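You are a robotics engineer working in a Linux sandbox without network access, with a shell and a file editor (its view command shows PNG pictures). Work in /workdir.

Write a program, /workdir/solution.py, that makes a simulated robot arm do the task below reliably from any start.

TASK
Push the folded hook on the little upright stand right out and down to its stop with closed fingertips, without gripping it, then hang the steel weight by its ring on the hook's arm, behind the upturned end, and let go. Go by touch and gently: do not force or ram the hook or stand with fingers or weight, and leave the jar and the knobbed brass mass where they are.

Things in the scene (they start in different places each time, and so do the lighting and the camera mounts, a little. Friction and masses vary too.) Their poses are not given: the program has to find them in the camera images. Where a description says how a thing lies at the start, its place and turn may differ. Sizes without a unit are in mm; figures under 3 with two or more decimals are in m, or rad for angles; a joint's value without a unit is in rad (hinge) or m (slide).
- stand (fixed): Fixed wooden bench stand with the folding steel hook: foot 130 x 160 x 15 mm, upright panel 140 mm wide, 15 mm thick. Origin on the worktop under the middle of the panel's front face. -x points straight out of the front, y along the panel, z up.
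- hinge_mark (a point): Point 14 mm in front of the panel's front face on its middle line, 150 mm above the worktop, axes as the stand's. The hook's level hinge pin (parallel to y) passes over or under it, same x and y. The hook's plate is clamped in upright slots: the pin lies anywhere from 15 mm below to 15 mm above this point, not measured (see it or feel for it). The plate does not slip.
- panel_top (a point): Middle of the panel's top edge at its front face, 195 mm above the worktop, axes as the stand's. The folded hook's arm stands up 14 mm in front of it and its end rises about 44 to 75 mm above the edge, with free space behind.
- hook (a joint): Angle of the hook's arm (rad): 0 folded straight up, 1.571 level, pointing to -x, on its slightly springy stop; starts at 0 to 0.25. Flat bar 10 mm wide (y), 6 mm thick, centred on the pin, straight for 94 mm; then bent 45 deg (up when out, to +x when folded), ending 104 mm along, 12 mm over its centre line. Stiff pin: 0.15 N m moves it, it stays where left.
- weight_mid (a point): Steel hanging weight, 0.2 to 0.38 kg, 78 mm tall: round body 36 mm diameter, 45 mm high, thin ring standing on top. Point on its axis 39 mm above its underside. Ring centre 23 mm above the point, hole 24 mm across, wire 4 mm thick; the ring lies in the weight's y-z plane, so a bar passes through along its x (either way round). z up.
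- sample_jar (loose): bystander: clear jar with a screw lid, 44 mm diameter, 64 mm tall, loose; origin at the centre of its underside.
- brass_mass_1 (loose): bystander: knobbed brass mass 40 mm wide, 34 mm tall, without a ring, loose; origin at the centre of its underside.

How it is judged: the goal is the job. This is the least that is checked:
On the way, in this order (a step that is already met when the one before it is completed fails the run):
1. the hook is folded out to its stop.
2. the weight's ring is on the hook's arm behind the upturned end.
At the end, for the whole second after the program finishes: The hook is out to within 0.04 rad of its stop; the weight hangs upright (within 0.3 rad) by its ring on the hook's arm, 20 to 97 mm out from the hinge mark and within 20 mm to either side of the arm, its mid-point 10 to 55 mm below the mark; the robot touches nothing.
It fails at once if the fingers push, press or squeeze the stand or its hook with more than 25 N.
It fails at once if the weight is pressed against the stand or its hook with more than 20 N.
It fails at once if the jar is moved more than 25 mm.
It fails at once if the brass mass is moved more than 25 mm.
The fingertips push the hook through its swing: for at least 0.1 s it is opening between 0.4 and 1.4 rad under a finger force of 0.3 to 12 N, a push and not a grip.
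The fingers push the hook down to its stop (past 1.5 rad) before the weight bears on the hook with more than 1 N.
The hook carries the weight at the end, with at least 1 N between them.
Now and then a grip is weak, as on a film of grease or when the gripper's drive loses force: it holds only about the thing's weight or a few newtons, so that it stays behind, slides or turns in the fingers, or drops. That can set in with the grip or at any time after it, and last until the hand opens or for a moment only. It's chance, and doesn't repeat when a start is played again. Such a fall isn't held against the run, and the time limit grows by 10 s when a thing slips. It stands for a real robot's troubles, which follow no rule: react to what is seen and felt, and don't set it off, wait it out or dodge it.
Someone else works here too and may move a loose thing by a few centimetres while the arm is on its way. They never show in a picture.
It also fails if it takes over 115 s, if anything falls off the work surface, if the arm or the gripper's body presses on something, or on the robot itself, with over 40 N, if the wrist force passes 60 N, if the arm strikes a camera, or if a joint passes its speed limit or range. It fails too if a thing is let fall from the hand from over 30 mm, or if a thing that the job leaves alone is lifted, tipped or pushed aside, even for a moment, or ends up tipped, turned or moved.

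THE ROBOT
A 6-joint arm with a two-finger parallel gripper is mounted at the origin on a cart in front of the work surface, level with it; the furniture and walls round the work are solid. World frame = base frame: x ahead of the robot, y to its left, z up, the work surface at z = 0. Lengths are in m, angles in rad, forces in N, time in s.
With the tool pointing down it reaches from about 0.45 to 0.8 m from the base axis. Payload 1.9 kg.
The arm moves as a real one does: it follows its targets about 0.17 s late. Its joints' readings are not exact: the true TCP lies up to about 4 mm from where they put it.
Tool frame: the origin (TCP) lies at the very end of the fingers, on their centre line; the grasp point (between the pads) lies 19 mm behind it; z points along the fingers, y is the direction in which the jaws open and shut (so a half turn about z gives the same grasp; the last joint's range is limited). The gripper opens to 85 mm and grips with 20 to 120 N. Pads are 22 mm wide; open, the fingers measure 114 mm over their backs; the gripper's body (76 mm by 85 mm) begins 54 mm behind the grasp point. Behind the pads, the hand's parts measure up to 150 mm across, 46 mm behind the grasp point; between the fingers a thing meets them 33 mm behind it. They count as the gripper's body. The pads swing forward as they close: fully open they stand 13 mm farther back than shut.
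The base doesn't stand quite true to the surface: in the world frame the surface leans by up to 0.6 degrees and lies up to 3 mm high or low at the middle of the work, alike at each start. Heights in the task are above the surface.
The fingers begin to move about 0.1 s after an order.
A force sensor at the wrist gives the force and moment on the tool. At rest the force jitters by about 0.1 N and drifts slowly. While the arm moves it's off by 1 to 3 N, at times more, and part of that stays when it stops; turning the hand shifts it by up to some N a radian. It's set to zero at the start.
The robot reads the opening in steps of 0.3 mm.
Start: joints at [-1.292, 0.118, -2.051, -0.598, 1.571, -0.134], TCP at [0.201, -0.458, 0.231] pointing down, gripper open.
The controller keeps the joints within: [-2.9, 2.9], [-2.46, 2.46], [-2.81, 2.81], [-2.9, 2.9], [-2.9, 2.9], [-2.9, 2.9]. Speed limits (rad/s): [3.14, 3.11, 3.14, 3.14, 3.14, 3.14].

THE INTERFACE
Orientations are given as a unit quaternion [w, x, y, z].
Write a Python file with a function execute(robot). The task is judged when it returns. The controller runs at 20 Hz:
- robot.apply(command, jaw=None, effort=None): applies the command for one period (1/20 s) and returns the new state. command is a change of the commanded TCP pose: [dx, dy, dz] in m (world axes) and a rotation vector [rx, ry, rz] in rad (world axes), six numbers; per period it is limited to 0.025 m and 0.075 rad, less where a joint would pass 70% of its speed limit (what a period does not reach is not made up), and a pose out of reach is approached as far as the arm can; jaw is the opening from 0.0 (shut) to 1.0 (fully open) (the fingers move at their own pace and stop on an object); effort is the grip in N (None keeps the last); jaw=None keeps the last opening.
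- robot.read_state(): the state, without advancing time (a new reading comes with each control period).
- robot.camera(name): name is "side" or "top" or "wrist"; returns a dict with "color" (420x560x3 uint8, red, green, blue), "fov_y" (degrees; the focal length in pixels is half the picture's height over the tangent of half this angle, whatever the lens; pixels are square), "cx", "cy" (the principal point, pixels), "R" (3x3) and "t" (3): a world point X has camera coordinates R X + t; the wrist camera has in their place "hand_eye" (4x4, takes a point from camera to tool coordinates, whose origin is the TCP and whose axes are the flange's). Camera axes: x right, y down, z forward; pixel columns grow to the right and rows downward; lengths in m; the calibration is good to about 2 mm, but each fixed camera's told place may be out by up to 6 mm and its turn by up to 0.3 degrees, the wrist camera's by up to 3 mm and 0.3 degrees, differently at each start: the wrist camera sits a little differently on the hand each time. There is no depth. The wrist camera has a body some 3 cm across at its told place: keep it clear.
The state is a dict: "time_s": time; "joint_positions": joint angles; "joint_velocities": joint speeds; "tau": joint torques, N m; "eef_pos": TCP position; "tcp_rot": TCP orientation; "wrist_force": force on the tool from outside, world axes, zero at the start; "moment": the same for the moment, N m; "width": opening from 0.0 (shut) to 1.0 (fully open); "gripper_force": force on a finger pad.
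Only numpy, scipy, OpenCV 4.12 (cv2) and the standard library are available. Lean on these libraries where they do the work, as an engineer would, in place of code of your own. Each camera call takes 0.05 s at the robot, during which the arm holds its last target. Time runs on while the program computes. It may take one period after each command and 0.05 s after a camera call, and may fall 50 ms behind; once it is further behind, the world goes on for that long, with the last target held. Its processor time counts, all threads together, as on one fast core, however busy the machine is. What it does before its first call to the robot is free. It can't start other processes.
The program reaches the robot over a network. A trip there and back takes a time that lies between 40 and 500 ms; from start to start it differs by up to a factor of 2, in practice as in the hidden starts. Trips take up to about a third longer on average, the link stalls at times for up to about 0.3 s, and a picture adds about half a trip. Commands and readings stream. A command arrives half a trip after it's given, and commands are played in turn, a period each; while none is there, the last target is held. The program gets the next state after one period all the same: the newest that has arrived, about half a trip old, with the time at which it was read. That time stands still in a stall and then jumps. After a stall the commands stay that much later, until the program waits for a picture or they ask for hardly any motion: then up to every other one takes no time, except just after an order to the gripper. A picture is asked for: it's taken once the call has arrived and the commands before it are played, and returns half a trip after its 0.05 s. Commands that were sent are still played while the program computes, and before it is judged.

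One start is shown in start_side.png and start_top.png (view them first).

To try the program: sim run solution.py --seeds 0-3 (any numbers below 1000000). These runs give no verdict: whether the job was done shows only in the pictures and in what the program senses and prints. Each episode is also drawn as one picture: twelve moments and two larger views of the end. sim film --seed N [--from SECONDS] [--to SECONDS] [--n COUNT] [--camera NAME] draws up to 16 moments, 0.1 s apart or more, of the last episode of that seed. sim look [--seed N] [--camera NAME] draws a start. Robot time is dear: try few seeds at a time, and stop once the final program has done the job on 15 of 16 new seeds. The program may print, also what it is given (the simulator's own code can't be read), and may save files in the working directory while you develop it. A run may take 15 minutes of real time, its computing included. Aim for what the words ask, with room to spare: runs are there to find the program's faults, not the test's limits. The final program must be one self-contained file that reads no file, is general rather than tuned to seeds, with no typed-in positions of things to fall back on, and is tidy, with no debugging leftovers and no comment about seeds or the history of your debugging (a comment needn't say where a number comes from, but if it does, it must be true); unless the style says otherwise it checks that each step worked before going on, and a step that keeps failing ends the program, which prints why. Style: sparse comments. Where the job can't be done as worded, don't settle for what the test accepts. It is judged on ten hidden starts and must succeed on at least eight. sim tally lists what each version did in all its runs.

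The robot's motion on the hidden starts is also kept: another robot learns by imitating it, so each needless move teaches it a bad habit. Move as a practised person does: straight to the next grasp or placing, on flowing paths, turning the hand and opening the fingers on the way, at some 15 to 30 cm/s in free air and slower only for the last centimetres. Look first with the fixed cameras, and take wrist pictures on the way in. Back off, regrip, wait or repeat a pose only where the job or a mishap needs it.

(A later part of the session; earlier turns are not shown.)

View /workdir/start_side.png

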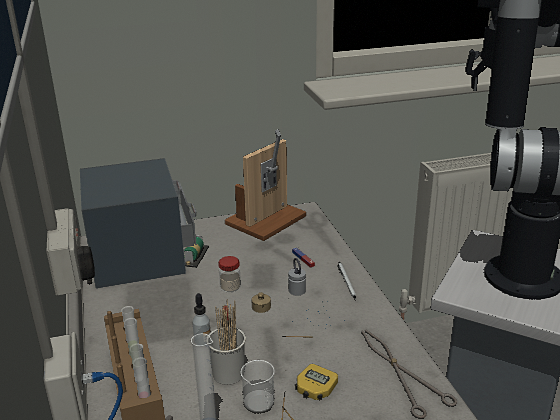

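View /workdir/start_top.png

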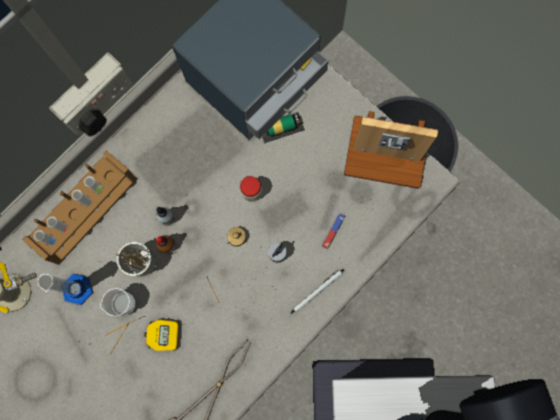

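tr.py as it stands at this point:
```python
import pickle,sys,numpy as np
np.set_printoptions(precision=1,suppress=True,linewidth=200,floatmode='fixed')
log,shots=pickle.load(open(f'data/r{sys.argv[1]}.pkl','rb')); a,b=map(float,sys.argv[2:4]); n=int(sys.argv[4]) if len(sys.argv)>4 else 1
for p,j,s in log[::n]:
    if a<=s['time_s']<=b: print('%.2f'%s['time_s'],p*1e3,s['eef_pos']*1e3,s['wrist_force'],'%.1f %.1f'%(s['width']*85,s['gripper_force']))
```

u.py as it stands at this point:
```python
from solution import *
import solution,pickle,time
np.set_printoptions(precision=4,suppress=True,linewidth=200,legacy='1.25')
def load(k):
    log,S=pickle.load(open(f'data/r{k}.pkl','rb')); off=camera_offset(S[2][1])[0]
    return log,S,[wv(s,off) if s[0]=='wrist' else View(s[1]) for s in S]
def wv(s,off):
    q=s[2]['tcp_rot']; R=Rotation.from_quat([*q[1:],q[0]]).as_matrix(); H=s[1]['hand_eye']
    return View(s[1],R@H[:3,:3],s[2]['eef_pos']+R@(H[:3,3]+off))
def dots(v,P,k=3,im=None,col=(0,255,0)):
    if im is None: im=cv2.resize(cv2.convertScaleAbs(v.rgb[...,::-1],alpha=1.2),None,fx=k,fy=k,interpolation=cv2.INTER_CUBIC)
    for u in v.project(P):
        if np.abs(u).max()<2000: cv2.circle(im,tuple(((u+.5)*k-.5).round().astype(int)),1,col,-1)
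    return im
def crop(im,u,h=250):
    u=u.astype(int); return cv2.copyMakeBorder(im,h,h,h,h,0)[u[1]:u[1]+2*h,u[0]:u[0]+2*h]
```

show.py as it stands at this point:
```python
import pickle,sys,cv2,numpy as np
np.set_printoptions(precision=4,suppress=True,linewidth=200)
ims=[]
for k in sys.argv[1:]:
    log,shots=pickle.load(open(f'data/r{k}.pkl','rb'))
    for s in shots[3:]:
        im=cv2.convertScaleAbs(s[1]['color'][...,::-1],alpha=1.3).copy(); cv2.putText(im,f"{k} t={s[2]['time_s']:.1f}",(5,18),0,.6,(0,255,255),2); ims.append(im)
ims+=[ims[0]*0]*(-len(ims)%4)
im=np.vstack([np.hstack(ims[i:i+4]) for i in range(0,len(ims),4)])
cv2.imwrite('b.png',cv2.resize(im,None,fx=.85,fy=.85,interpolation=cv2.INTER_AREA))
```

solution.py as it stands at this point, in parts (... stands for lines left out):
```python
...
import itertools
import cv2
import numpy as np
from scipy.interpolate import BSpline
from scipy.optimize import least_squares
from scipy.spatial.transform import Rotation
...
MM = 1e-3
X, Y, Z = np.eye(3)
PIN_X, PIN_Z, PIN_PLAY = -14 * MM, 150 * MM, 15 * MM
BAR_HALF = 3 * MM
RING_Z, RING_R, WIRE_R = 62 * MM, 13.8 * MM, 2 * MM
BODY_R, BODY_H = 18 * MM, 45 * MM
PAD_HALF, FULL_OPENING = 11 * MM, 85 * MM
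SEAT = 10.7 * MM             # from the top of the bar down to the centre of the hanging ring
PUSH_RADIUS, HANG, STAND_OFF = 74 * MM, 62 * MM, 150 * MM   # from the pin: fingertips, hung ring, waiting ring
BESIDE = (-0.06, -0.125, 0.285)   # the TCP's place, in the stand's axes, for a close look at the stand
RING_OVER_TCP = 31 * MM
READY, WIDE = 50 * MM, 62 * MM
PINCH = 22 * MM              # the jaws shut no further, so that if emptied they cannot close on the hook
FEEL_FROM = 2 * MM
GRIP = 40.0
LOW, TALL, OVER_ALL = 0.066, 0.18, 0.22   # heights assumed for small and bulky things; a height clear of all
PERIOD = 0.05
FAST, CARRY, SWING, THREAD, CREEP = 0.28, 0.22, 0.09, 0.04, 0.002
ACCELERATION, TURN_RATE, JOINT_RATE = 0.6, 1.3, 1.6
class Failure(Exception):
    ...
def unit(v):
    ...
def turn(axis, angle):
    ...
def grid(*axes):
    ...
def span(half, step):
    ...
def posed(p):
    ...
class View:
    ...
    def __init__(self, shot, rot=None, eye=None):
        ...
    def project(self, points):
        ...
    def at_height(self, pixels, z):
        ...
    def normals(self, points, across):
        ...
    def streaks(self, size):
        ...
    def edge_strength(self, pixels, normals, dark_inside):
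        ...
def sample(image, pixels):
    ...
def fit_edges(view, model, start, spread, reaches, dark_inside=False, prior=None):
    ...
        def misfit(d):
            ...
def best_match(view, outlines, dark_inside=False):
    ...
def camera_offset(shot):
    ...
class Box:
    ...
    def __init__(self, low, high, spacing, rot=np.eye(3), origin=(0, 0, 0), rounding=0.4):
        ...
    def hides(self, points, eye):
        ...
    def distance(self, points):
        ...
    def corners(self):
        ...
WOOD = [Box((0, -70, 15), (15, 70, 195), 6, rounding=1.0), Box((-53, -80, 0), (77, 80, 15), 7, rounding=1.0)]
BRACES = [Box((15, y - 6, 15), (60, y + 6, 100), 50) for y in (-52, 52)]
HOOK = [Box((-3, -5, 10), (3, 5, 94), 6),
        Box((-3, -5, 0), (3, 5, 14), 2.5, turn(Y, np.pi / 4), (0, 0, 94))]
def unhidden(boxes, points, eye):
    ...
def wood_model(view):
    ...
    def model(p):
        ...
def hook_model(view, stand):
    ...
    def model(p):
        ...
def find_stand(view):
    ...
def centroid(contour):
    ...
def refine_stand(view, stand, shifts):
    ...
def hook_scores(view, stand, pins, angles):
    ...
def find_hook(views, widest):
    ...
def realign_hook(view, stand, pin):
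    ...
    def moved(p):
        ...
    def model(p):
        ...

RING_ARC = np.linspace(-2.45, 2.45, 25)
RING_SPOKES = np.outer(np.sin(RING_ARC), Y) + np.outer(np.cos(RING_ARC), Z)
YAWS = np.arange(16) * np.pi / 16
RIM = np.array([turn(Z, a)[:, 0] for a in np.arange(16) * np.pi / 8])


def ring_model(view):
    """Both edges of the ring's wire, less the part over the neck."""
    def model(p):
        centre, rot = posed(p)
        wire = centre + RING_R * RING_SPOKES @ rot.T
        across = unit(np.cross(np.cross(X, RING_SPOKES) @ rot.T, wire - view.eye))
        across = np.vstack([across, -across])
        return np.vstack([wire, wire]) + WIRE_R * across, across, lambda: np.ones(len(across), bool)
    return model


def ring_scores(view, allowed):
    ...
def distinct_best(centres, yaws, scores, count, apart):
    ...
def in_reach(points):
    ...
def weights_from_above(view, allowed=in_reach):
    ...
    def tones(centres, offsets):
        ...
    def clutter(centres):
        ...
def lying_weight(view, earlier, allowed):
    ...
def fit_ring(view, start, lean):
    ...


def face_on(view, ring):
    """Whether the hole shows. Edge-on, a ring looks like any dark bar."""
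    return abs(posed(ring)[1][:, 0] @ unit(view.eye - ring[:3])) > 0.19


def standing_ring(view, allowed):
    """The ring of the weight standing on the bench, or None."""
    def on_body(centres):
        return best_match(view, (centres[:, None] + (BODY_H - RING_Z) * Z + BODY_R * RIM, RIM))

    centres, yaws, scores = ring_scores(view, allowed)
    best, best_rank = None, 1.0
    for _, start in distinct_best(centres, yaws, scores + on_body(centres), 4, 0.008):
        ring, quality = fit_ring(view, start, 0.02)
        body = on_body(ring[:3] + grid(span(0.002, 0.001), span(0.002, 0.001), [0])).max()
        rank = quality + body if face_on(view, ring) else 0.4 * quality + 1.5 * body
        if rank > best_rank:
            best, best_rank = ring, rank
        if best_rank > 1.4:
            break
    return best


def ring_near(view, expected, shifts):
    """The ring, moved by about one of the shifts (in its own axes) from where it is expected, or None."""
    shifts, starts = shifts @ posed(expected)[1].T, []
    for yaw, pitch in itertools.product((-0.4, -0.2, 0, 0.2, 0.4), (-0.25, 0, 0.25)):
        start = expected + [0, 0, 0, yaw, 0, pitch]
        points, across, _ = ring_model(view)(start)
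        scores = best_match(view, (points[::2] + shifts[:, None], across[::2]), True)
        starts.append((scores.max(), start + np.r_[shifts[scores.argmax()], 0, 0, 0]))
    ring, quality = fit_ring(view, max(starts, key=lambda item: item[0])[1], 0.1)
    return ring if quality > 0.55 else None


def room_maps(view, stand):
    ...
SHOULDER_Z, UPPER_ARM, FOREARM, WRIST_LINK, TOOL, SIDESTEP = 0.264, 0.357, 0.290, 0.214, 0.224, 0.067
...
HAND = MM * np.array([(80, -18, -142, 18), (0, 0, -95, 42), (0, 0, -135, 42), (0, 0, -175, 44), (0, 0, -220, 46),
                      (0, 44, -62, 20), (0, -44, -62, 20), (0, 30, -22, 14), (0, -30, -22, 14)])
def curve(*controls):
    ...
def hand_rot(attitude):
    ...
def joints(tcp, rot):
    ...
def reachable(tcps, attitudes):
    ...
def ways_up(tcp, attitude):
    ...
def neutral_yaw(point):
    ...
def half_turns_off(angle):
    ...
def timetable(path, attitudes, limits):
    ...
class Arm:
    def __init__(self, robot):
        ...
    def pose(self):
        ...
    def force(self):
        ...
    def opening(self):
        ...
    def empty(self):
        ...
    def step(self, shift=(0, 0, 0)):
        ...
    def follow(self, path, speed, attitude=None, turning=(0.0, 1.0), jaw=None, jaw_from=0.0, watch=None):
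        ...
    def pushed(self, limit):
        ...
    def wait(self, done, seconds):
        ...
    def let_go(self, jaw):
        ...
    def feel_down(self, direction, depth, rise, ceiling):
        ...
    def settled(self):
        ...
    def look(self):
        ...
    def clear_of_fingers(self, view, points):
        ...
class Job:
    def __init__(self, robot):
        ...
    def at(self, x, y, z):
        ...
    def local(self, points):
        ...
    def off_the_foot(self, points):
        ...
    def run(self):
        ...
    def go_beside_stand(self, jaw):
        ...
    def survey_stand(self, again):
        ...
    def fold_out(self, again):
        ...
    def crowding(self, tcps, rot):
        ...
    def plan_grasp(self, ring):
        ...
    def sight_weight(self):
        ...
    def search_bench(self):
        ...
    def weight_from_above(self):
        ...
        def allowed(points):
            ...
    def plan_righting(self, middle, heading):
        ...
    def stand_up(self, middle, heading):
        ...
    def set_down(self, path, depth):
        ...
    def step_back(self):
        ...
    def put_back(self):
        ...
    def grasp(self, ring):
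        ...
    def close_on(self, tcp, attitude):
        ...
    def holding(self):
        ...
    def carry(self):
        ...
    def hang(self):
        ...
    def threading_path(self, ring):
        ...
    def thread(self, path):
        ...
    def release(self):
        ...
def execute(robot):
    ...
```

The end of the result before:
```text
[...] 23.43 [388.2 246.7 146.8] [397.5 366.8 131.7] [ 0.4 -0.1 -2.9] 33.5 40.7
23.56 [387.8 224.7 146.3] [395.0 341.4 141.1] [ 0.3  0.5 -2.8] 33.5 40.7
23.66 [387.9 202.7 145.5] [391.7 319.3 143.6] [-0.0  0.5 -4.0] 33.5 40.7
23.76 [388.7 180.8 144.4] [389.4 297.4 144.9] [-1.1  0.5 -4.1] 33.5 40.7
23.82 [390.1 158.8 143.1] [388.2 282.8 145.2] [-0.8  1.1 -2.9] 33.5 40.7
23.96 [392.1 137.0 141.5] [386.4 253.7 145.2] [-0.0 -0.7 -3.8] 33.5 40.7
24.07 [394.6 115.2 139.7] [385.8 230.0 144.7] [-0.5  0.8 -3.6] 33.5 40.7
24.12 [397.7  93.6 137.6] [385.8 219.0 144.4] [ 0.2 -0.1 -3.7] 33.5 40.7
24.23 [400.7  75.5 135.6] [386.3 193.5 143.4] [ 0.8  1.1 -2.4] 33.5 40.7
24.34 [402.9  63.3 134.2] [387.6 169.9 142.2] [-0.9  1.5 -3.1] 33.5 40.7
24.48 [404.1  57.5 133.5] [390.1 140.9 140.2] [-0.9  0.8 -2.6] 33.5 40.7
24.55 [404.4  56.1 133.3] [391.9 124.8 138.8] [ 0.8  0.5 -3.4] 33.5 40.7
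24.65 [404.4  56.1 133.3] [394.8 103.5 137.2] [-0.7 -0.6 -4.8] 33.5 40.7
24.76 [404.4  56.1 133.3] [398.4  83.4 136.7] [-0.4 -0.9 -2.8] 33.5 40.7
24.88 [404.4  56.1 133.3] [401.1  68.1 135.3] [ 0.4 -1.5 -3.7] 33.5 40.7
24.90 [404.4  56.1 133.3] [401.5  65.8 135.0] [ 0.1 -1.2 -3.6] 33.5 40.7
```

```bash
cd /workdir && python3 tr.py 111 16.2 19 1; python3 tr.py 111 25.5 30.2 2; sim film --seed 111 --from 25.5 --to 30 --n 8 --camera wrist
```

```text
16.22 [406.2 421.5  30.2] [406.4 421.4  38.7] [-0.2  0.5  0.1] 50.1 0.0
16.27 [406.2 421.5  30.2] [406.4 421.3  36.0] [ 0.0 -0.1  0.3] 50.1 0.0
16.32 [406.2 421.5  30.2] [406.4 421.3  34.1] [-0.7 -2.3  1.2] 50.1 0.0
16.37 [406.2 421.5  30.2] [406.3 421.2  32.8] [-1.4 -5.0  2.3] 50.1 0.0
16.42 [406.2 421.5  30.2] [406.2 421.1  31.7] [-2.3 -5.9  2.8] 50.1 0.0
16.47 [406.2 421.5  30.2] [406.1 421.0  31.2] [-3.2 -6.8  3.1] 50.1 0.0
16.53 [406.2 421.5  30.2] [406.1 421.0  30.9] [-3.0 -6.7  2.8] 50.1 0.0
16.58 [406.2 421.5  30.2] [406.1 421.0  30.9] [-3.2 -6.7  2.7] 50.1 0.0
16.58 [406.2 421.5  30.2] [406.1 421.0  30.9] [-3.2 -6.7  2.7] 50.1 0.0
16.62 [406.2 421.5  30.2] [406.1 421.0  30.8] [-3.0 -6.9  2.5] 50.1 0.0
16.67 [406.2 421.5  30.2] [406.1 421.0  30.8] [-3.2 -6.6  2.4] 50.1 0.0
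16.73 [406.2 421.5  30.2] [406.1 421.1  30.8] [-0.1  0.2 -0.6] 46.4 0.0
16.77 [406.2 421.5  30.2] [406.1 421.1  30.8] [-0.1 -0.1 -0.2] 39.3 0.0
16.84 [406.2 421.5  30.2] [406.4 421.3  31.1] [-1.9 -1.9  5.7] 33.5 39.2
16.89 [406.2 421.5  31.4] [406.4 421.3  31.1] [-0.8 -0.6  3.4] 33.5 39.2
16.98 [406.2 421.5  33.3] [406.4 421.3  31.1] [-0.7 -0.7  3.3] 33.5 39.6
17.03 [406.2 421.4  37.0] [406.4 421.3  31.1] [-0.7 -0.8  3.2] 33.5 39.5
17.03 [406.1 421.1  42.2] [406.4 421.3  31.1] [-0.7 -0.8  3.2] 33.5 39.5
17.04 [406.1 420.6  48.9] [406.4 421.3  31.2] [-0.8 -0.6  3.5] 33.5 39.5
17.09 [406.0 419.6  57.1] [406.4 421.3  31.2] [-0.7 -0.8  3.5] 33.5 39.5
17.14 [405.8 417.9  66.7] [406.4 421.3  31.1] [-0.0  0.2  0.6] 34.0 29.3
17.25 [405.5 415.1  77.3] [406.4 421.3  31.1] [0.3 0.5 3.1] 34.3 26.0
17.32 [405.0 411.3  87.6] [406.4 421.3  31.0] [0.4 0.3 3.0] 34.3 25.9
17.37 [404.5 406.4  97.4] [406.4 421.3  31.0] [0.5 0.4 3.3] 34.3 25.9
17.42 [403.8 400.4 106.6] [406.2 421.2  31.2] [ 0.4  0.3 -1.9] 34.3 25.4
17.47 [403.0 393.3 115.0] [405.7 420.7  32.1] [ 0.3 -0.4 -2.8] 34.3 23.7
17.51 [402.1 385.2 122.3] [405.4 420.5  34.5] [ 0.1 -0.3 -3.7] 34.3 22.7
17.56 [401.1 376.3 128.6] [405.5 420.6  39.6] [-0.3 -0.3 -2.3] 34.0 16.0
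17.63 [400.1 366.6 133.8] [405.6 420.7  50.7] [ 0.5  0.3 -2.3] 30.1 14.5
17.68 [398.9 356.5 138.0] [405.0 420.2  59.3] [ 0.6  1.2 -2.6] 29.3 22.9
17.73 [397.8 346.1 141.2] [404.5 419.2  67.3] [1.2 2.3 4.1] 25.8 15.4
17.77 [396.6 335.4 143.6] [404.3 417.2  77.7] [-0.4 -0.0  0.4] 22.2 0.0
17.83 [396.6 335.4 144.5] [403.7 412.9  89.2] [0.1 0.7 0.6] 21.9 0.0
17.88 [396.6 335.4 146.7] [403.2 408.0  98.8] [0.1 1.1 0.4] 21.9 0.0
17.93 [396.6 335.5 150.4] [402.7 402.0 107.9] [-0.1  0.1  1.7] 21.9 0.0
17.98 [396.6 335.8 155.6] [402.1 396.2 114.9] [-0.7 -0.9  0.3] 21.9 0.0
18.02 [396.7 336.5 162.4] [401.4 388.4 122.4] [-0.6 -0.0  0.3] 21.9 0.0
18.06 [396.8 337.8 170.5] [400.9 382.6 126.8] [ 0.5 -1.2  0.3] 21.9 0.0
18.11 [397.1 340.3 179.0] [399.9 373.5 132.5] [-0.6 -1.5  0.5] 21.9 0.0
18.18 [397.4 343.5 185.7] [398.6 360.4 138.6] [-0.0 -0.0 -0.6] 21.9 0.0
18.23 [397.8 347.4 190.5] [397.5 351.5 141.9] [-0.9 -1.5 -0.6] 21.9 0.0
18.27 [398.3 351.8 193.8] [396.7 346.2 143.9] [-0.2 -0.7 -0.2] 21.9 0.0
18.29 [398.8 356.8 195.6] [396.4 343.9 145.0] [-0.6 -1.2 -0.3] 21.9 0.0
18.34 [399.4 362.8 196.2] [396.0 340.8 147.0] [-0.5 -0.5  0.0] 21.9 0.0
18.43 [400.1 369.6 195.2] [394.7 337.6 150.8] [-0.1 -0.7 -0.4] 21.9 0.0
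18.48 [400.8 376.1 192.7] [393.9 336.7 154.6] [-0.2 -0.4 -0.4] 22.4 0.0
18.49 [401.5 382.7 188.6] [393.8 336.7 156.4] [-0.7 -0.0 -0.3] 24.5 0.0
18.52 [402.2 389.3 182.5] [394.1 336.9 160.6] [-0.6  0.2 -0.4] 29.0 0.0
18.57 [402.9 395.8 174.4] [395.2 337.7 168.0] [ 1.0 -0.1  0.7] 36.4 0.0
18.68 [403.5 402.1 164.2] [397.8 343.0 183.4] [-0.2 -0.4  0.1] 49.9 0.0
18.72 [404.1 407.3 153.8] [398.4 345.4 186.9] [ 0.4 -0.6  0.2] 49.9 0.0
18.75 [404.5 411.2 144.6] [398.8 348.1 189.6] [ 0.2 -0.6  0.3] 50.1 0.0
18.80 [404.8 414.3 136.5] [399.3 352.7 193.2] [ 0.0 -0.4 -0.0] 50.1 0.0
18.85 [405.0 416.6 129.8] [400.2 358.3 195.9] [-0.0 -0.5  0.6] 50.1 0.0
18.90 [405.2 418.3 124.5] [401.0 364.4 196.7] [0.3 0.7 0.4] 50.1 0.0
18.94 [405.4 419.5 120.6] [401.6 369.8 195.6] [ 1.2 -0.3  1.6] 50.1 0.0
18.97 [405.4 420.2 118.2] [401.7 372.9 193.9] [1.0 0.1 0.8] 50.1 0.0
25.65 [406.1  53.6 133.4] [404.3  55.9 133.8] [-0.0  0.0 -3.1] 33.5 40.7
25.76 [411.6  46.5 133.7] [404.3  55.9 133.8] [-0.1  0.0 -3.2] 33.5 40.7
25.82 [419.2  37.7 134.1] [404.3  55.8 133.8] [ 0.0  0.1 -3.1] 33.5 40.7
25.94 [426.4  31.3 134.4] [404.4  55.8 133.8] [-0.1  0.2 -3.1] 33.5 40.7
26.05 [432.3  29.6 134.5] [404.4  54.3 133.2] [-0.8  0.6 -3.9] 33.5 40.7
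26.16 [438.2  30.3 134.3] [409.0  48.8 133.8] [-0.3  0.2 -2.8] 33.5 40.7
26.26 [442.7  30.8 133.9] [416.2  41.2 134.6] [-0.2 -0.4 -2.6] 33.5 40.7
26.33 [446.7  31.2 133.5] [421.3  36.0 134.8] [-0.1 -0.4 -3.5] 33.5 40.7
26.40 [450.5  31.7 132.6] [425.5  32.5 134.9] [-0.2 -0.1 -3.4] 33.5 40.7
26.55 [454.2  32.1 131.1] [434.4  29.9 134.9] [ 0.4 -0.1 -3.2] 33.5 40.7
26.66 [457.7  32.5 129.2] [440.0  29.4 134.6] [-0.3  0.7 -3.4] 33.5 40.7
26.75 [461.1  32.9 127.2] [444.0  29.0 134.3] [-0.7  0.2 -3.1] 33.5 40.7
26.85 [464.8  33.3 125.6] [448.0  29.3 133.7] [-0.3 -0.2 -3.6] 33.5 40.7
26.96 [468.6  33.8 124.5] [452.0  30.3 132.4] [ 0.3  0.1 -2.2] 33.5 40.7
27.07 [472.5  34.2 123.9] [455.1  31.4 129.9] [-0.3  0.0 -2.6] 33.5 40.7
27.12 [476.4  34.7 123.2] [456.8  31.9 128.3] [-0.1  0.2 -3.2] 33.5 40.7
27.20 [480.3  35.1 122.5] [459.7  32.4 127.2] [ 0.5  0.4 -2.8] 33.5 40.7
27.35 [484.2  35.5 121.6] [465.6  33.2 125.4] [ 0.2  0.2 -2.7] 33.5 40.7
27.45 [488.1  36.0 120.7] [469.8  33.7 124.7] [-0.2 -0.3 -3.2] 33.5 40.7
27.52 [491.1  36.3 119.9] [472.8  33.9 124.7] [-0.0  0.4 -2.7] 33.5 40.7
27.64 [492.9  36.5 119.4] [476.7  34.3 124.7] [-0.1 -0.1 -3.1] 33.5 40.7
27.75 [493.8  36.6 119.2] [480.5  34.7 123.9] [-0.0 -0.1 -3.2] 33.5 40.7
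27.87 [493.8  36.6 119.1] [484.7  35.3 122.5] [ 0.3 -0.2 -3.2] 33.5 40.7
27.97 [493.8  36.6 118.9] [488.2  35.7 121.5] [-0.1 -0.0 -3.4] 33.5 40.7
28.02 [493.8  36.6 118.7] [489.9  35.9 120.9] [-0.0  0.1 -3.4] 33.5 40.7
28.12 [493.8  36.6 118.5] [492.1  36.2 120.2] [-0.1 -0.4 -3.4] 33.5 40.7
28.24 [493.8  36.6 118.3] [493.5  36.3 119.9] [-0.3 -0.2 -3.3] 33.5 40.7
28.24 [493.8  36.6 118.1] [493.5  36.3 119.9] [-0.3 -0.2 -3.3] 33.5 40.7
28.43 [493.8  36.6 118.0] [493.7  36.4 119.5] [ 0.2 -0.1 -3.3] 33.5 40.7
28.56 [493.8  36.6 117.8] [493.6  36.4 119.0] [ 0.2 -0.1 -3.1] 33.5 40.7
28.67 [493.8  36.6 117.6] [493.5  36.4 118.8] [-0.1 -0.1 -3.2] 33.5 40.7
28.75 [493.8  36.6 117.4] [493.5  36.4 118.6] [ 0.2 -0.2 -2.5] 33.5 40.7
28.87 [493.8  36.6 117.2] [493.4  36.4 118.2] [ 0.2  0.2 -2.2] 33.5 40.7
28.96 [493.8  36.6 117.0] [493.7  36.4 118.3] [ 0.1  0.4 -2.5] 33.5 40.7
29.02 [493.8  36.6 116.8] [493.9  36.4 118.4] [-0.2  0.4 -2.7] 33.5 40.7
29.14 [493.8  36.6 116.6] [494.2  36.4 118.3] [-0.1  0.3 -2.3] 33.5 40.7
29.23 [493.8  36.6 116.4] [494.3  36.4 118.3] [-0.1  0.4 -2.3] 33.5 40.7
29.35 [493.8  36.6 116.2] [494.5  36.4 118.2] [-0.1  0.2 -1.8] 33.5 40.8
29.47 [493.8  36.6 116.0] [494.7  36.4 118.1] [-0.4  0.4 -1.4] 33.5 40.8
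29.53 [493.8  36.6 115.8] [494.7  36.4 118.1] [-0.2  0.8 -1.0] 33.5 40.8
29.65 [493.8  36.6 116.8] [494.9  36.3 118.0] [-0.3  1.3 -0.1] 33.5 40.9
29.76 [493.8  36.6 116.8] [495.0  36.3 117.9] [-0.4  1.5  0.8] 33.5 40.9
29.85 [493.8  36.6 116.8] [494.9  36.3 117.7] [-0.4  1.4  2.8] 33.5 41.1
29.93 [493.8  36.6 116.8] [494.9  36.3 117.6] [-0.2  1.3  4.0] 33.5 41.2
30.02 [493.8  36.6 116.8] [494.9  36.4 117.5] [-0.1  1.6  5.2] 33.5 41.3
30.16 [493.9  36.6 117.6] [494.5  36.4 117.2] [0.3 0.2 0.6] 49.6 0.0
picture: /workdir/pics/part_9_111.png
```

```bash
cd /workdir && cat > t15.py <<'E'
from u import *
rng=np.random.default_rng(0); ims=[]
for k in [111,113,114,107,50,*range(1,25)]:
    log,S=pickle.load(open(f'data/r{k}.pkl','rb')); off=camera_offset(S[2][1])[0]
    i=[i for i,s in enumerate(S) if s[0]=='wrist' and s[2]['gripper_force']>10][-1]; s=S[i]; p=s[2]['eef_pos']
    v0=wv(S[i-1],off); r0=standing_ring(v0,lambda c:np.linalg.norm((c-S[i-1][2]['eef_pos'])[:,:2],axis=1)<.06)
    g=next(l[2] for l in log if l[2]['time_s']>S[i-1][2]['time_s'] and l[2]['gripper_force']>13)
    yaw=find_stand(View(S[0][1]))[3]; Zs=[]
    for n in range(12):
        sh=dict(s[1]); sh['color']=(sh['color']+rng.normal(0,2,sh['color'].shape)).clip(0,255).astype(np.uint8)
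        v=wv((s[0],sh,s[2]),off)
        r=ring_near(v,np.r_[p+RING_OVER_TCP*Z+rng.normal(0,.0006,3),yaw+rng.normal(0,.03),0,0],grid(span(0.016, 0.001), [0], np.arange(-0.04, 0.007, 0.002)))
        Zs.append(np.nan if r is None else (r[2]-p[2])*1e3)
    L=[l for l in log if l[2]['time_s']>s[2]['time_s']]; t=next((l for l in L if l[2]['wrist_force'][2]>L[2][2]['wrist_force'][2]+1.8),L[-1])
    c=next(L[j] for j in range(20,len(L)-3) if np.linalg.norm((L[j+1][0]-L[j][0])[:2])<1e-6)
    print(k,'grasp',None if r0 is None else round((r0[2]-g['eef_pos'][2])*1e3,1),'pic',np.sort(Zs).round(1)[[0,3,6,9,10,11]],'gap',round((c[0][2]-t[2]['eef_pos'][2])*1e3,1))
    if k==111: cv2.imwrite('a.png',dots(v,ring_model(v)(r)[0])[600:1200,600:1400])
E
python3 t15.py
```

View /workdir/a.png

```text
111 grasp 29.9 pic [16.6 29.7 29.9 30.1 30.1 30.1] gap 1.1
113 grasp 29.9 pic [20.  23.5 32.3 32.5 32.5 32.6] gap 1.4
114 grasp 29.9 pic [33.1 33.3 33.4 33.5 33.6 33.6] gap 1.0
107 grasp 29.7 pic [15.9 31.1 31.2 31.3 31.4 31.4] gap 0.9
50 grasp 29.9 pic [24.3 30.1 30.2 30.3 30.4  nan] gap 1.0
1 grasp 30.3 pic [32.2 32.3 32.3 32.4 32.4 32.5] gap 2.5
2 grasp 30.4 pic [16.7 30.7 30.7 30.8 30.9 30.9] gap 2.4
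3 grasp 31.2 pic [33.2 33.4 33.5 33.6 33.7 33.7] gap 2.8
4 grasp 30.7 pic [33.4 33.4 33.5 33.6 33.6  nan] gap 2.9
5 grasp 29.9 pic [12.5 31.6 31.7 31.8 31.8  nan] gap 3.6
6 grasp 29.7 pic [16.4 31.3 31.4 31.6 31.6 31.7] gap 2.6
7 grasp 30.2 pic [27.3 31.4 31.5 31.7 31.8  nan] gap 2.3
8 grasp 30.2 pic [31.6 31.7 31.8 31.9 31.9 32. ] gap 2.1
9 grasp 30.3 pic [31.7 31.9 32.  32.1 32.2 32.2] gap 1.3
10 grasp 30.4 pic [19.9 31.3 31.5 31.7 31.8 31.9] gap 3.0
11 grasp 30.1 pic [31.7 31.8 32.1 32.2 32.5  nan] gap 2.7
12 grasp 30.0 pic [23.5 33.3 33.4 33.5 33.5 33.5] gap 2.4
13 grasp 31.7 pic [33.1 33.2 33.3 33.3 33.3 33.4] gap 2.2
14 grasp 29.7 pic [30.4 30.5 30.6 30.7 30.7 30.8] gap 2.3
15 grasp 29.6 pic [19.3 30.4 30.5 30.6 30.7 30.8] gap 2.4
16 grasp 29.9 pic [12.2 25.2 25.5 25.6 25.6 25.7] gap 3.0
17 grasp 30.1 pic [32.7 32.7 32.8 32.9 33.  33.1] gap 1.8
18 grasp 29.5 pic [32.  32.2 32.2 32.4 32.4 32.4] gap 2.7
19 grasp 29.8 pic [31.1 31.4 31.5 31.6 31.7 31.8] gap 2.5
20 grasp 30.0 pic [18.7 19.1 33.2 33.3 33.5  nan] gap 1.5
21 grasp 30.2 pic [33.  33.  33.2 33.3 33.3 33.4] gap 2.7
22 grasp 30.3 pic [32.7 32.9 33.1 33.3 33.5 33.5] gap 2.3
23 grasp 29.8 pic [32.3 32.5 32.6 32.8 32.9  nan] gap 2.9
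24 grasp 30.0 pic [18.2 30.8 30.9 31.  31.  31. ] gap 1.4
```

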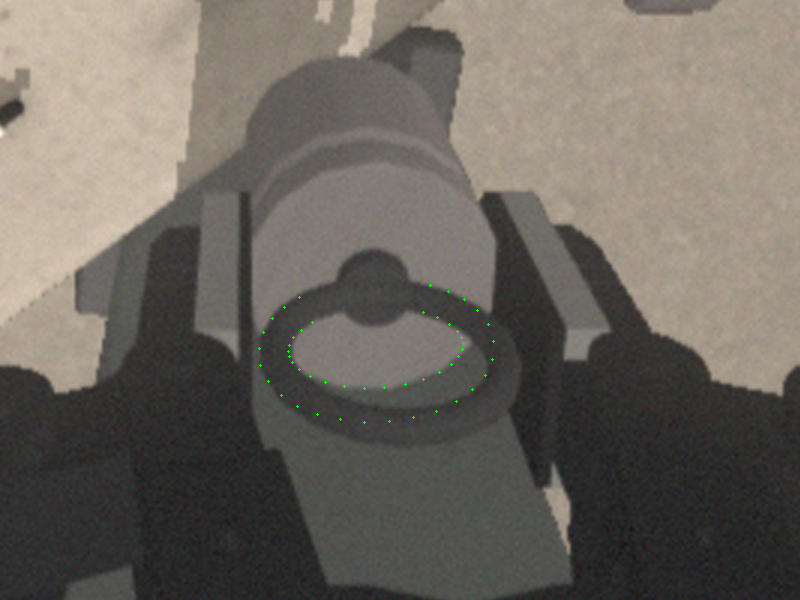

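```bash
cd /workdir && cp solution.py v_c.py && python3 - <<'E'
s=open('solution.py').read()
def rep(a,b):
    global s
    assert s.count(a)==1,a
    s=s.replace(a,b)
rep("""    shifts, starts = shifts @ posed(expected)[1].T, []
""","""    shifts, starts = shifts @ posed(expected)[1].T, []
""")
rep("""    ring, quality = fit_ring(view, max(starts, key=lambda item: item[0])[1], 0.1)
    return ring if quality > 0.55 else None
""","""    starts.sort(key=lambda item: -item[0])
    fits = [fit_ring(view, start, 0.1) for start in [expected] + [start for _, start in starts[:4]]]
    ring, quality = max(fits, key=lambda fit: fit[1])
    DBG.append([(round((r[2]-expected[2])*1e3+31,1),round(q,2)) for r,q in fits])
    return ring if quality > 0.55 else None
""")
rep("grid(span(0.016, 0.001), [0], np.arange(-0.04, 0.007, 0.002))","IN_HAND")
rep("\ndef ring_model","IN_HAND = grid(span(0.016, 0.001), span(0.002, 0.001), np.arange(-0.04, 0.007, 0.004))\nDBG=[]\n\ndef ring_model")
open('solution.py','w').write(s)
t=open('t15.py').read().replace("grid(span(0.016, 0.001), [0], np.arange(-0.04, 0.007, 0.002))","IN_HAND").replace("    for n in range(12):","    t0=time.process_time()\n    for n in range(12):").replace("'gap',","round((time.process_time()-t0)/12,2),DBG[-1],'gap',")
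open('t15.py','w').write(t)
E
python3 t15.py
```

```text
111 grasp 29.9 pic [29.5 29.9 29.9 30.  30.  30.2] 0.11 [(30.1, 0.86), (17.3, 0.67), (27.3, 0.64), (18.7, 0.52), (21.6, 0.55)] gap 1.1
113 grasp 29.9 pic [20.2 22.5 32.3 32.4 32.4 32.6] 0.12 [(32.2, 0.71), (32.0, 0.71), (25.1, 0.61), (22.9, 0.59), (15.2, 0.46)] gap 1.4
114 grasp 29.9 pic [33.2 33.3 33.3 33.5 33.5 33.6] 0.12 [(33.0, 0.79), (33.0, 0.79), (17.7, 0.66), (29.4, 0.54), (26.9, 0.53)] gap 1.0
107 grasp 29.7 pic [31.  31.1 31.1 31.2 31.2 31.3] 0.12 [(31.8, 0.84), (32.1, 0.84), (24.0, 0.68), (22.5, 0.61), (24.5, 0.51)] gap 0.9
50 grasp 29.9 pic [30.  30.1 30.2 30.2 30.3 30.4] 0.11 [(30.3, 0.88), (30.3, 0.88), (30.1, 0.88), (13.0, 0.57), (16.3, 0.49)] gap 1.0
1 grasp 30.3 pic [31.8 31.9 32.1 32.3 32.3 32.4] 0.12 [(32.9, 0.84), (33.0, 0.84), (19.6, 0.58), (7.6, 0.4), (32.8, 0.83)] gap 2.5
2 grasp 30.4 pic [30.6 30.7 30.8 30.9 30.9 30.9] 0.11 [(30.4, 0.9), (30.4, 0.88), (17.0, 0.64), (18.8, 0.54), (19.9, 0.59)] gap 2.4
3 grasp 31.2 pic [33.2 33.3 33.4 33.5 33.6 33.6] 0.1 [(32.9, 0.88), (33.0, 0.88), (30.7, 0.7), (19.0, 0.6), (38.8, 0.45)] gap 2.8
4 grasp 30.7 pic [33.3 33.4 33.4 33.5 33.5 33.6] 0.1 [(33.0, 0.81), (32.9, 0.81), (19.2, 0.57), (17.9, 0.6), (20.5, 0.59)] gap 2.9
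5 grasp 29.9 pic [31.6 31.6 31.7 31.7 31.7 31.8] 0.11 [(31.7, 0.79), (31.7, 0.79), (28.7, 0.66), (13.4, 0.54), (12.2, 0.55)] gap 3.6
6 grasp 29.7 pic [31.2 31.3 31.4 31.5 31.5 31.6] 0.1 [(31.2, 0.78), (31.2, 0.78), (15.7, 0.64), (21.2, 0.6), (17.3, 0.52)] gap 2.6
7 grasp 30.2 pic [31.2 31.4 31.4 31.7 31.8 31.8] 0.11 [(31.1, 0.9), (31.0, 0.9), (30.2, 0.82), (22.3, 0.65), (25.3, 0.66)] gap 2.3
8 grasp 30.2 pic [31.4 31.7 31.7 31.8 31.9 32. ] 0.11 [(31.7, 0.9), (31.5, 0.89), (16.7, 0.67), (6.9, 0.39), (28.0, 0.5)] gap 2.1
9 grasp 30.3 pic [31.3 31.7 31.9 32.1 32.1 32.1] 0.1 [(32.8, 0.88), (32.7, 0.88), (32.5, 0.88), (27.0, 0.6), (34.0, 0.53)] gap 1.3
10 grasp 30.4 pic [31.2 31.3 31.5 31.7 31.7 31.7] 0.1 [(32.6, 0.85), (32.4, 0.85), (21.0, 0.69), (22.8, 0.54), (27.7, 0.64)] gap 3.0
11 grasp 30.1 pic [31.6 31.9 32.1 32.1 32.2 32.2] 0.11 [(32.7, 0.8), (33.0, 0.8), (28.6, 0.68), (15.6, 0.57), (19.3, 0.67)] gap 2.7
12 grasp 30.0 pic [33.2 33.3 33.3 33.5 33.5 33.5] 0.1 [(32.6, 0.85), (32.7, 0.85), (19.4, 0.64), (22.8, 0.62), (18.3, 0.6)] gap 2.4
13 grasp 31.7 pic [32.6 33.  33.2 33.3 33.4 33.4] 0.1 [(32.4, 0.88), (32.3, 0.89), (28.2, 0.68), (32.1, 0.89), (20.5, 0.48)] gap 2.2
14 grasp 29.7 pic [30.1 30.4 30.4 30.6 30.6 30.7] 0.09 [(30.8, 0.86), (30.8, 0.86), (13.0, 0.62), (27.9, 0.7), (35.6, 0.49)] gap 2.3
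15 grasp 29.6 pic [28.7 30.2 30.5 30.6 30.6 30.6] 0.1 [(31.0, 0.84), (31.0, 0.84), (20.1, 0.66), (27.9, 0.76), (28.5, 0.78)] gap 2.4
16 grasp 29.9 pic [24.7 24.9 25.5 25.5 25.6 25.7] 0.11 [(33.8, 0.25), (24.4, 0.85), (11.3, 0.7), (11.5, 0.51), (8.8, 0.43)] gap 3.0
17 grasp 30.1 pic [32.3 32.7 32.7 32.8 32.8 32.8] 0.11 [(32.0, 0.9), (32.0, 0.9), (17.8, 0.66), (24.2, 0.68), (38.8, 0.64)] gap 1.8
18 grasp 29.5 pic [31.8 32.2 32.2 32.3 32.3 32.5] 0.1 [(32.3, 0.88), (32.3, 0.88), (31.8, 0.88), (20.4, 0.54), (22.9, 0.55)] gap 2.7
19 grasp 29.8 pic [30.9 31.3 31.4 31.6 31.6 31.6] 0.11 [(32.6, 0.87), (32.7, 0.87), (18.5, 0.62), (20.0, 0.6), (32.0, 0.89)] gap 2.5
20 grasp 30.0 pic [32.7 33.  33.2 33.4 33.5 33.5] 0.1 [(33.2, 0.82), (19.4, 0.7), (33.8, 0.83), (28.7, 0.52), (31.5, 0.69)] gap 1.5
21 grasp 30.2 pic [32.9 33.  33.2 33.3 33.3 33.4] 0.1 [(32.8, 0.82), (32.8, 0.82), (24.8, 0.56), (10.5, 0.44), (23.0, 0.59)] gap 2.7
22 grasp 30.3 pic [32.6 32.9 33.  33.1 33.1 33.1] 0.11 [(33.8, 0.88), (33.9, 0.88), (16.8, 0.63), (31.1, 0.68), (28.3, 0.44)] gap 2.3
23 grasp 29.8 pic [32.2 32.5 32.6 32.6 32.6 32.6] 0.11 [(33.0, 0.87), (33.0, 0.87), (30.6, 0.78), (16.0, 0.54), (22.3, 0.59)] gap 2.9
24 grasp 30.0 pic [30.3 30.7 30.8 30.9 31.  31. ] 0.11 [(30.5, 0.9), (30.3, 0.9), (21.0, 0.56), (29.8, 0.9), (29.6, 0.61)] gap 1.4
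```

```bash
cd /workdir && python3 - <<'E'
s=open('solution.py').read()
def rep(a,b):
    global s
    assert s.count(a)==1,a
    s=s.replace(a,b)
rep('''def standing_ring(view, allowed):
    """The ring of the weight standing on the bench, or None."""
    def on_body(centres):
        return best_match(view, (centres[:, None] + (BODY_H - RING_Z) * Z + BODY_R * RIM, RIM))

''','''def on_body(view, centres, rot=np.eye(3)):
    """How well the rim of the weight's body shows under rings with these centres."""
    return best_match(view, (centres[:, None] + ((BODY_H - RING_Z) * Z + BODY_R * RIM) @ rot.T, RIM @ rot.T))


def body_under(view, ring):
    return on_body(view, ring[:3] + grid(span(0.002, 0.001), span(0.002, 0.001), [0]), posed(ring)[1]).max()


def standing_ring(view, allowed):
    """The ring of the weight standing on the bench, or None."""
''')
rep("scores + on_body(centres)","scores + on_body(view, centres)")
rep("        body = on_body(ring[:3] + grid(span(0.002, 0.001), span(0.002, 0.001), [0])).max()\n","        body = body_under(view, ring)\n")
rep("max(fits, key=lambda fit: fit[1])","max(fits, key=lambda fit: fit[1] + body_under(view, fit[0]))")
rep("round(q,2))","round(q,2),round(float(body_under(view,r)),2))")
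open('solution.py','w').write(s)
E
python3 t15.py
```

```text
111 grasp 29.9 pic [29.6 29.8 29.9 29.9 29.9 30. ] 0.1 [(30.1, 0.86, 0.53), (17.3, 0.67, 0.44), (27.3, 0.64, 0.54), (18.7, 0.52, 0.61), (21.6, 0.55, 0.55)] gap 1.1
113 grasp 29.9 pic [22.5 25.6 26.3 32.2 32.3 32.4] 0.11 [(32.2, 0.71, 0.68), (32.0, 0.71, 0.71), (25.1, 0.61, 0.82), (22.9, 0.59, 0.77), (15.2, 0.46, 0.45)] gap 1.4
114 grasp 29.9 pic [33.  33.2 33.3 33.3 33.3 33.5] 0.11 [(33.0, 0.79, 0.68), (33.0, 0.79, 0.68), (17.7, 0.66, 0.48), (29.4, 0.54, 0.66), (26.9, 0.53, 0.68)] gap 1.0
107 grasp 29.7 pic [24.7 31.1 31.2 31.3 31.3 31.3] 0.11 [(31.8, 0.84, 0.8), (32.1, 0.84, 0.78), (24.0, 0.68, 0.87), (22.5, 0.61, 0.67), (24.5, 0.51, 0.65)] gap 0.9
50 grasp 29.9 pic [29.8 30.  30.1 30.3 30.3 30.4] 0.1 [(30.3, 0.88, 0.61), (30.3, 0.88, 0.61), (30.1, 0.88, 0.62), (13.0, 0.57, 0.45), (16.3, 0.49, 0.62)] gap 1.0
1 grasp 30.3 pic [31.  31.7 31.9 32.  32.  32.3] 0.1 [(32.9, 0.84, 0.64), (33.0, 0.84, 0.63), (19.6, 0.58, 0.48), (7.6, 0.4, 0.4), (32.8, 0.83, 0.65)] gap 2.5
2 grasp 30.4 pic [30.4 30.7 30.8 30.8 30.8 30.9] 0.11 [(30.4, 0.9, 0.68), (30.4, 0.88, 0.66), (17.0, 0.64, 0.62), (18.8, 0.54, 0.45), (19.9, 0.59, 0.52)] gap 2.4
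3 grasp 31.2 pic [32.7 32.9 33.3 33.4 33.5 33.7] 0.1 [(32.9, 0.88, 0.45), (33.0, 0.88, 0.45), (30.7, 0.7, 0.43), (19.0, 0.6, 0.35), (38.8, 0.45, 0.41)] gap 2.8
4 grasp 30.7 pic [33.3 33.3 33.4 33.4 33.5 33.5] 0.11 [(33.0, 0.81, 0.62), (32.9, 0.81, 0.63), (19.2, 0.57, 0.46), (17.9, 0.6, 0.42), (20.5, 0.59, 0.46)] gap 2.9
5 grasp 29.9 pic [31.6 31.6 31.7 31.7 31.7 31.8] 0.12 [(31.7, 0.79, 0.8), (31.7, 0.79, 0.79), (28.7, 0.66, 0.76), (13.4, 0.54, 0.47), (12.2, 0.55, 0.42)] gap 3.6
6 grasp 29.7 pic [31.2 31.3 31.4 31.5 31.5 31.6] 0.11 [(31.2, 0.78, 0.75), (31.2, 0.78, 0.75), (15.7, 0.64, 0.54), (21.2, 0.6, 0.73), (17.3, 0.52, 0.78)] gap 2.6
7 grasp 30.2 pic [31.2 31.4 31.4 31.7 31.8 31.8] 0.12 [(31.1, 0.9, 0.59), (31.0, 0.9, 0.6), (30.2, 0.82, 0.57), (22.3, 0.65, 0.45), (25.3, 0.66, 0.46)] gap 2.3
8 grasp 30.2 pic [31.4 31.6 31.7 31.8 31.8 31.8] 0.12 [(31.7, 0.9, 0.62), (31.5, 0.89, 0.63), (16.7, 0.67, 0.5), (6.9, 0.39, 0.44), (28.0, 0.5, 0.58)] gap 2.1
9 grasp 30.3 pic [31.3 31.7 31.8 32.  32.1 32.1] 0.11 [(32.8, 0.88, 0.6), (32.7, 0.88, 0.6), (32.5, 0.88, 0.62), (27.0, 0.6, 0.42), (34.0, 0.53, 0.5)] gap 1.3
10 grasp 30.4 pic [31.2 31.3 31.5 31.7 31.7 31.7] 0.11 [(32.6, 0.85, 0.58), (32.4, 0.85, 0.6), (21.0, 0.69, 0.5), (22.8, 0.54, 0.4), (27.7, 0.64, 0.56)] gap 3.0
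11 grasp 30.1 pic [30.1 31.6 32.  32.  32.1 32.1] 0.11 [(32.7, 0.8, 0.62), (33.0, 0.8, 0.61), (28.6, 0.68, 0.62), (15.6, 0.57, 0.4), (19.3, 0.67, 0.47)] gap 2.7
12 grasp 30.0 pic [33.2 33.3 33.4 33.4 33.5 33.5] 0.11 [(32.6, 0.85, 0.68), (32.7, 0.85, 0.68), (19.4, 0.64, 0.52), (22.8, 0.62, 0.49), (18.3, 0.6, 0.47)] gap 2.4
13 grasp 31.7 pic [32.7 33.1 33.2 33.4 33.4 33.4] 0.11 [(32.4, 0.88, 0.49), (32.3, 0.89, 0.49), (28.2, 0.68, 0.52), (32.1, 0.89, 0.5), (20.5, 0.48, 0.41)] gap 2.2
14 grasp 29.7 pic [29.8 30.1 30.4 30.5 30.6 30.6] 0.1 [(30.8, 0.86, 0.48), (30.8, 0.86, 0.48), (13.0, 0.62, 0.39), (27.9, 0.7, 0.52), (35.6, 0.49, 0.37)] gap 2.3
15 grasp 29.6 pic [28.7 30.2 30.5 30.6 30.6 30.6] 0.1 [(31.0, 0.84, 0.61), (31.0, 0.84, 0.61), (20.1, 0.66, 0.46), (27.9, 0.76, 0.63), (28.5, 0.78, 0.64)] gap 2.4
16 grasp 29.9 pic [24.7 24.9 25.5 25.5 25.6 25.7] 0.11 [(33.8, 0.25, 0.49), (24.4, 0.85, 0.66), (11.3, 0.7, 0.57), (11.5, 0.51, 0.69), (8.8, 0.43, 0.59)] gap 3.0
17 grasp 30.1 pic [32.2 32.6 32.6 32.7 32.8 32.8] 0.11 [(32.0, 0.9, 0.69), (32.0, 0.9, 0.69), (17.8, 0.66, 0.52), (24.2, 0.68, 0.58), (38.8, 0.64, 0.54)] gap 1.8
18 grasp 29.5 pic [31.2 31.8 32.  32.3 32.3 32.5] 0.11 [(32.3, 0.88, 0.5), (32.3, 0.88, 0.5), (31.8, 0.88, 0.52), (20.4, 0.54, 0.4), (22.9, 0.55, 0.45)] gap 2.7
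19 grasp 29.8 pic [30.  31.1 31.3 31.6 31.6 31.6] 0.1 [(32.6, 0.87, 0.5), (32.7, 0.87, 0.5), (18.5, 0.62, 0.4), (20.0, 0.6, 0.48), (32.0, 0.89, 0.5)] gap 2.5
20 grasp 30.0 pic [32.7 33.  33.2 33.3 33.4 33.5] 0.1 [(33.2, 0.82, 0.57), (19.4, 0.7, 0.5), (33.8, 0.83, 0.57), (28.7, 0.52, 0.63), (31.5, 0.69, 0.62)] gap 1.5
21 grasp 30.2 pic [32.9 33.  33.2 33.3 33.3 33.4] 0.1 [(32.8, 0.82, 0.69), (32.8, 0.82, 0.69), (24.8, 0.56, 0.66), (10.5, 0.44, 0.48), (23.0, 0.59, 0.59)] gap 2.7
22 grasp 30.3 pic [32.5 32.8 32.9 33.1 33.1 33.2] 0.11 [(33.8, 0.88, 0.61), (33.9, 0.88, 0.61), (16.8, 0.63, 0.43), (31.1, 0.68, 0.66), (28.3, 0.44, 0.59)] gap 2.3
23 grasp 29.8 pic [31.  32.4 32.6 32.6 32.6 32.6] 0.1 [(33.0, 0.87, 0.6), (33.0, 0.87, 0.6), (30.6, 0.78, 0.68), (16.0, 0.54, 0.48), (22.3, 0.59, 0.51)] gap 2.9
24 grasp 30.0 pic [30.3 30.6 30.6 30.9 30.9 31. ] 0.11 [(30.5, 0.9, 0.74), (30.3, 0.9, 0.73), (21.0, 0.56, 0.78), (29.8, 0.9, 0.77), (29.6, 0.61, 0.71)] gap 1.4
```

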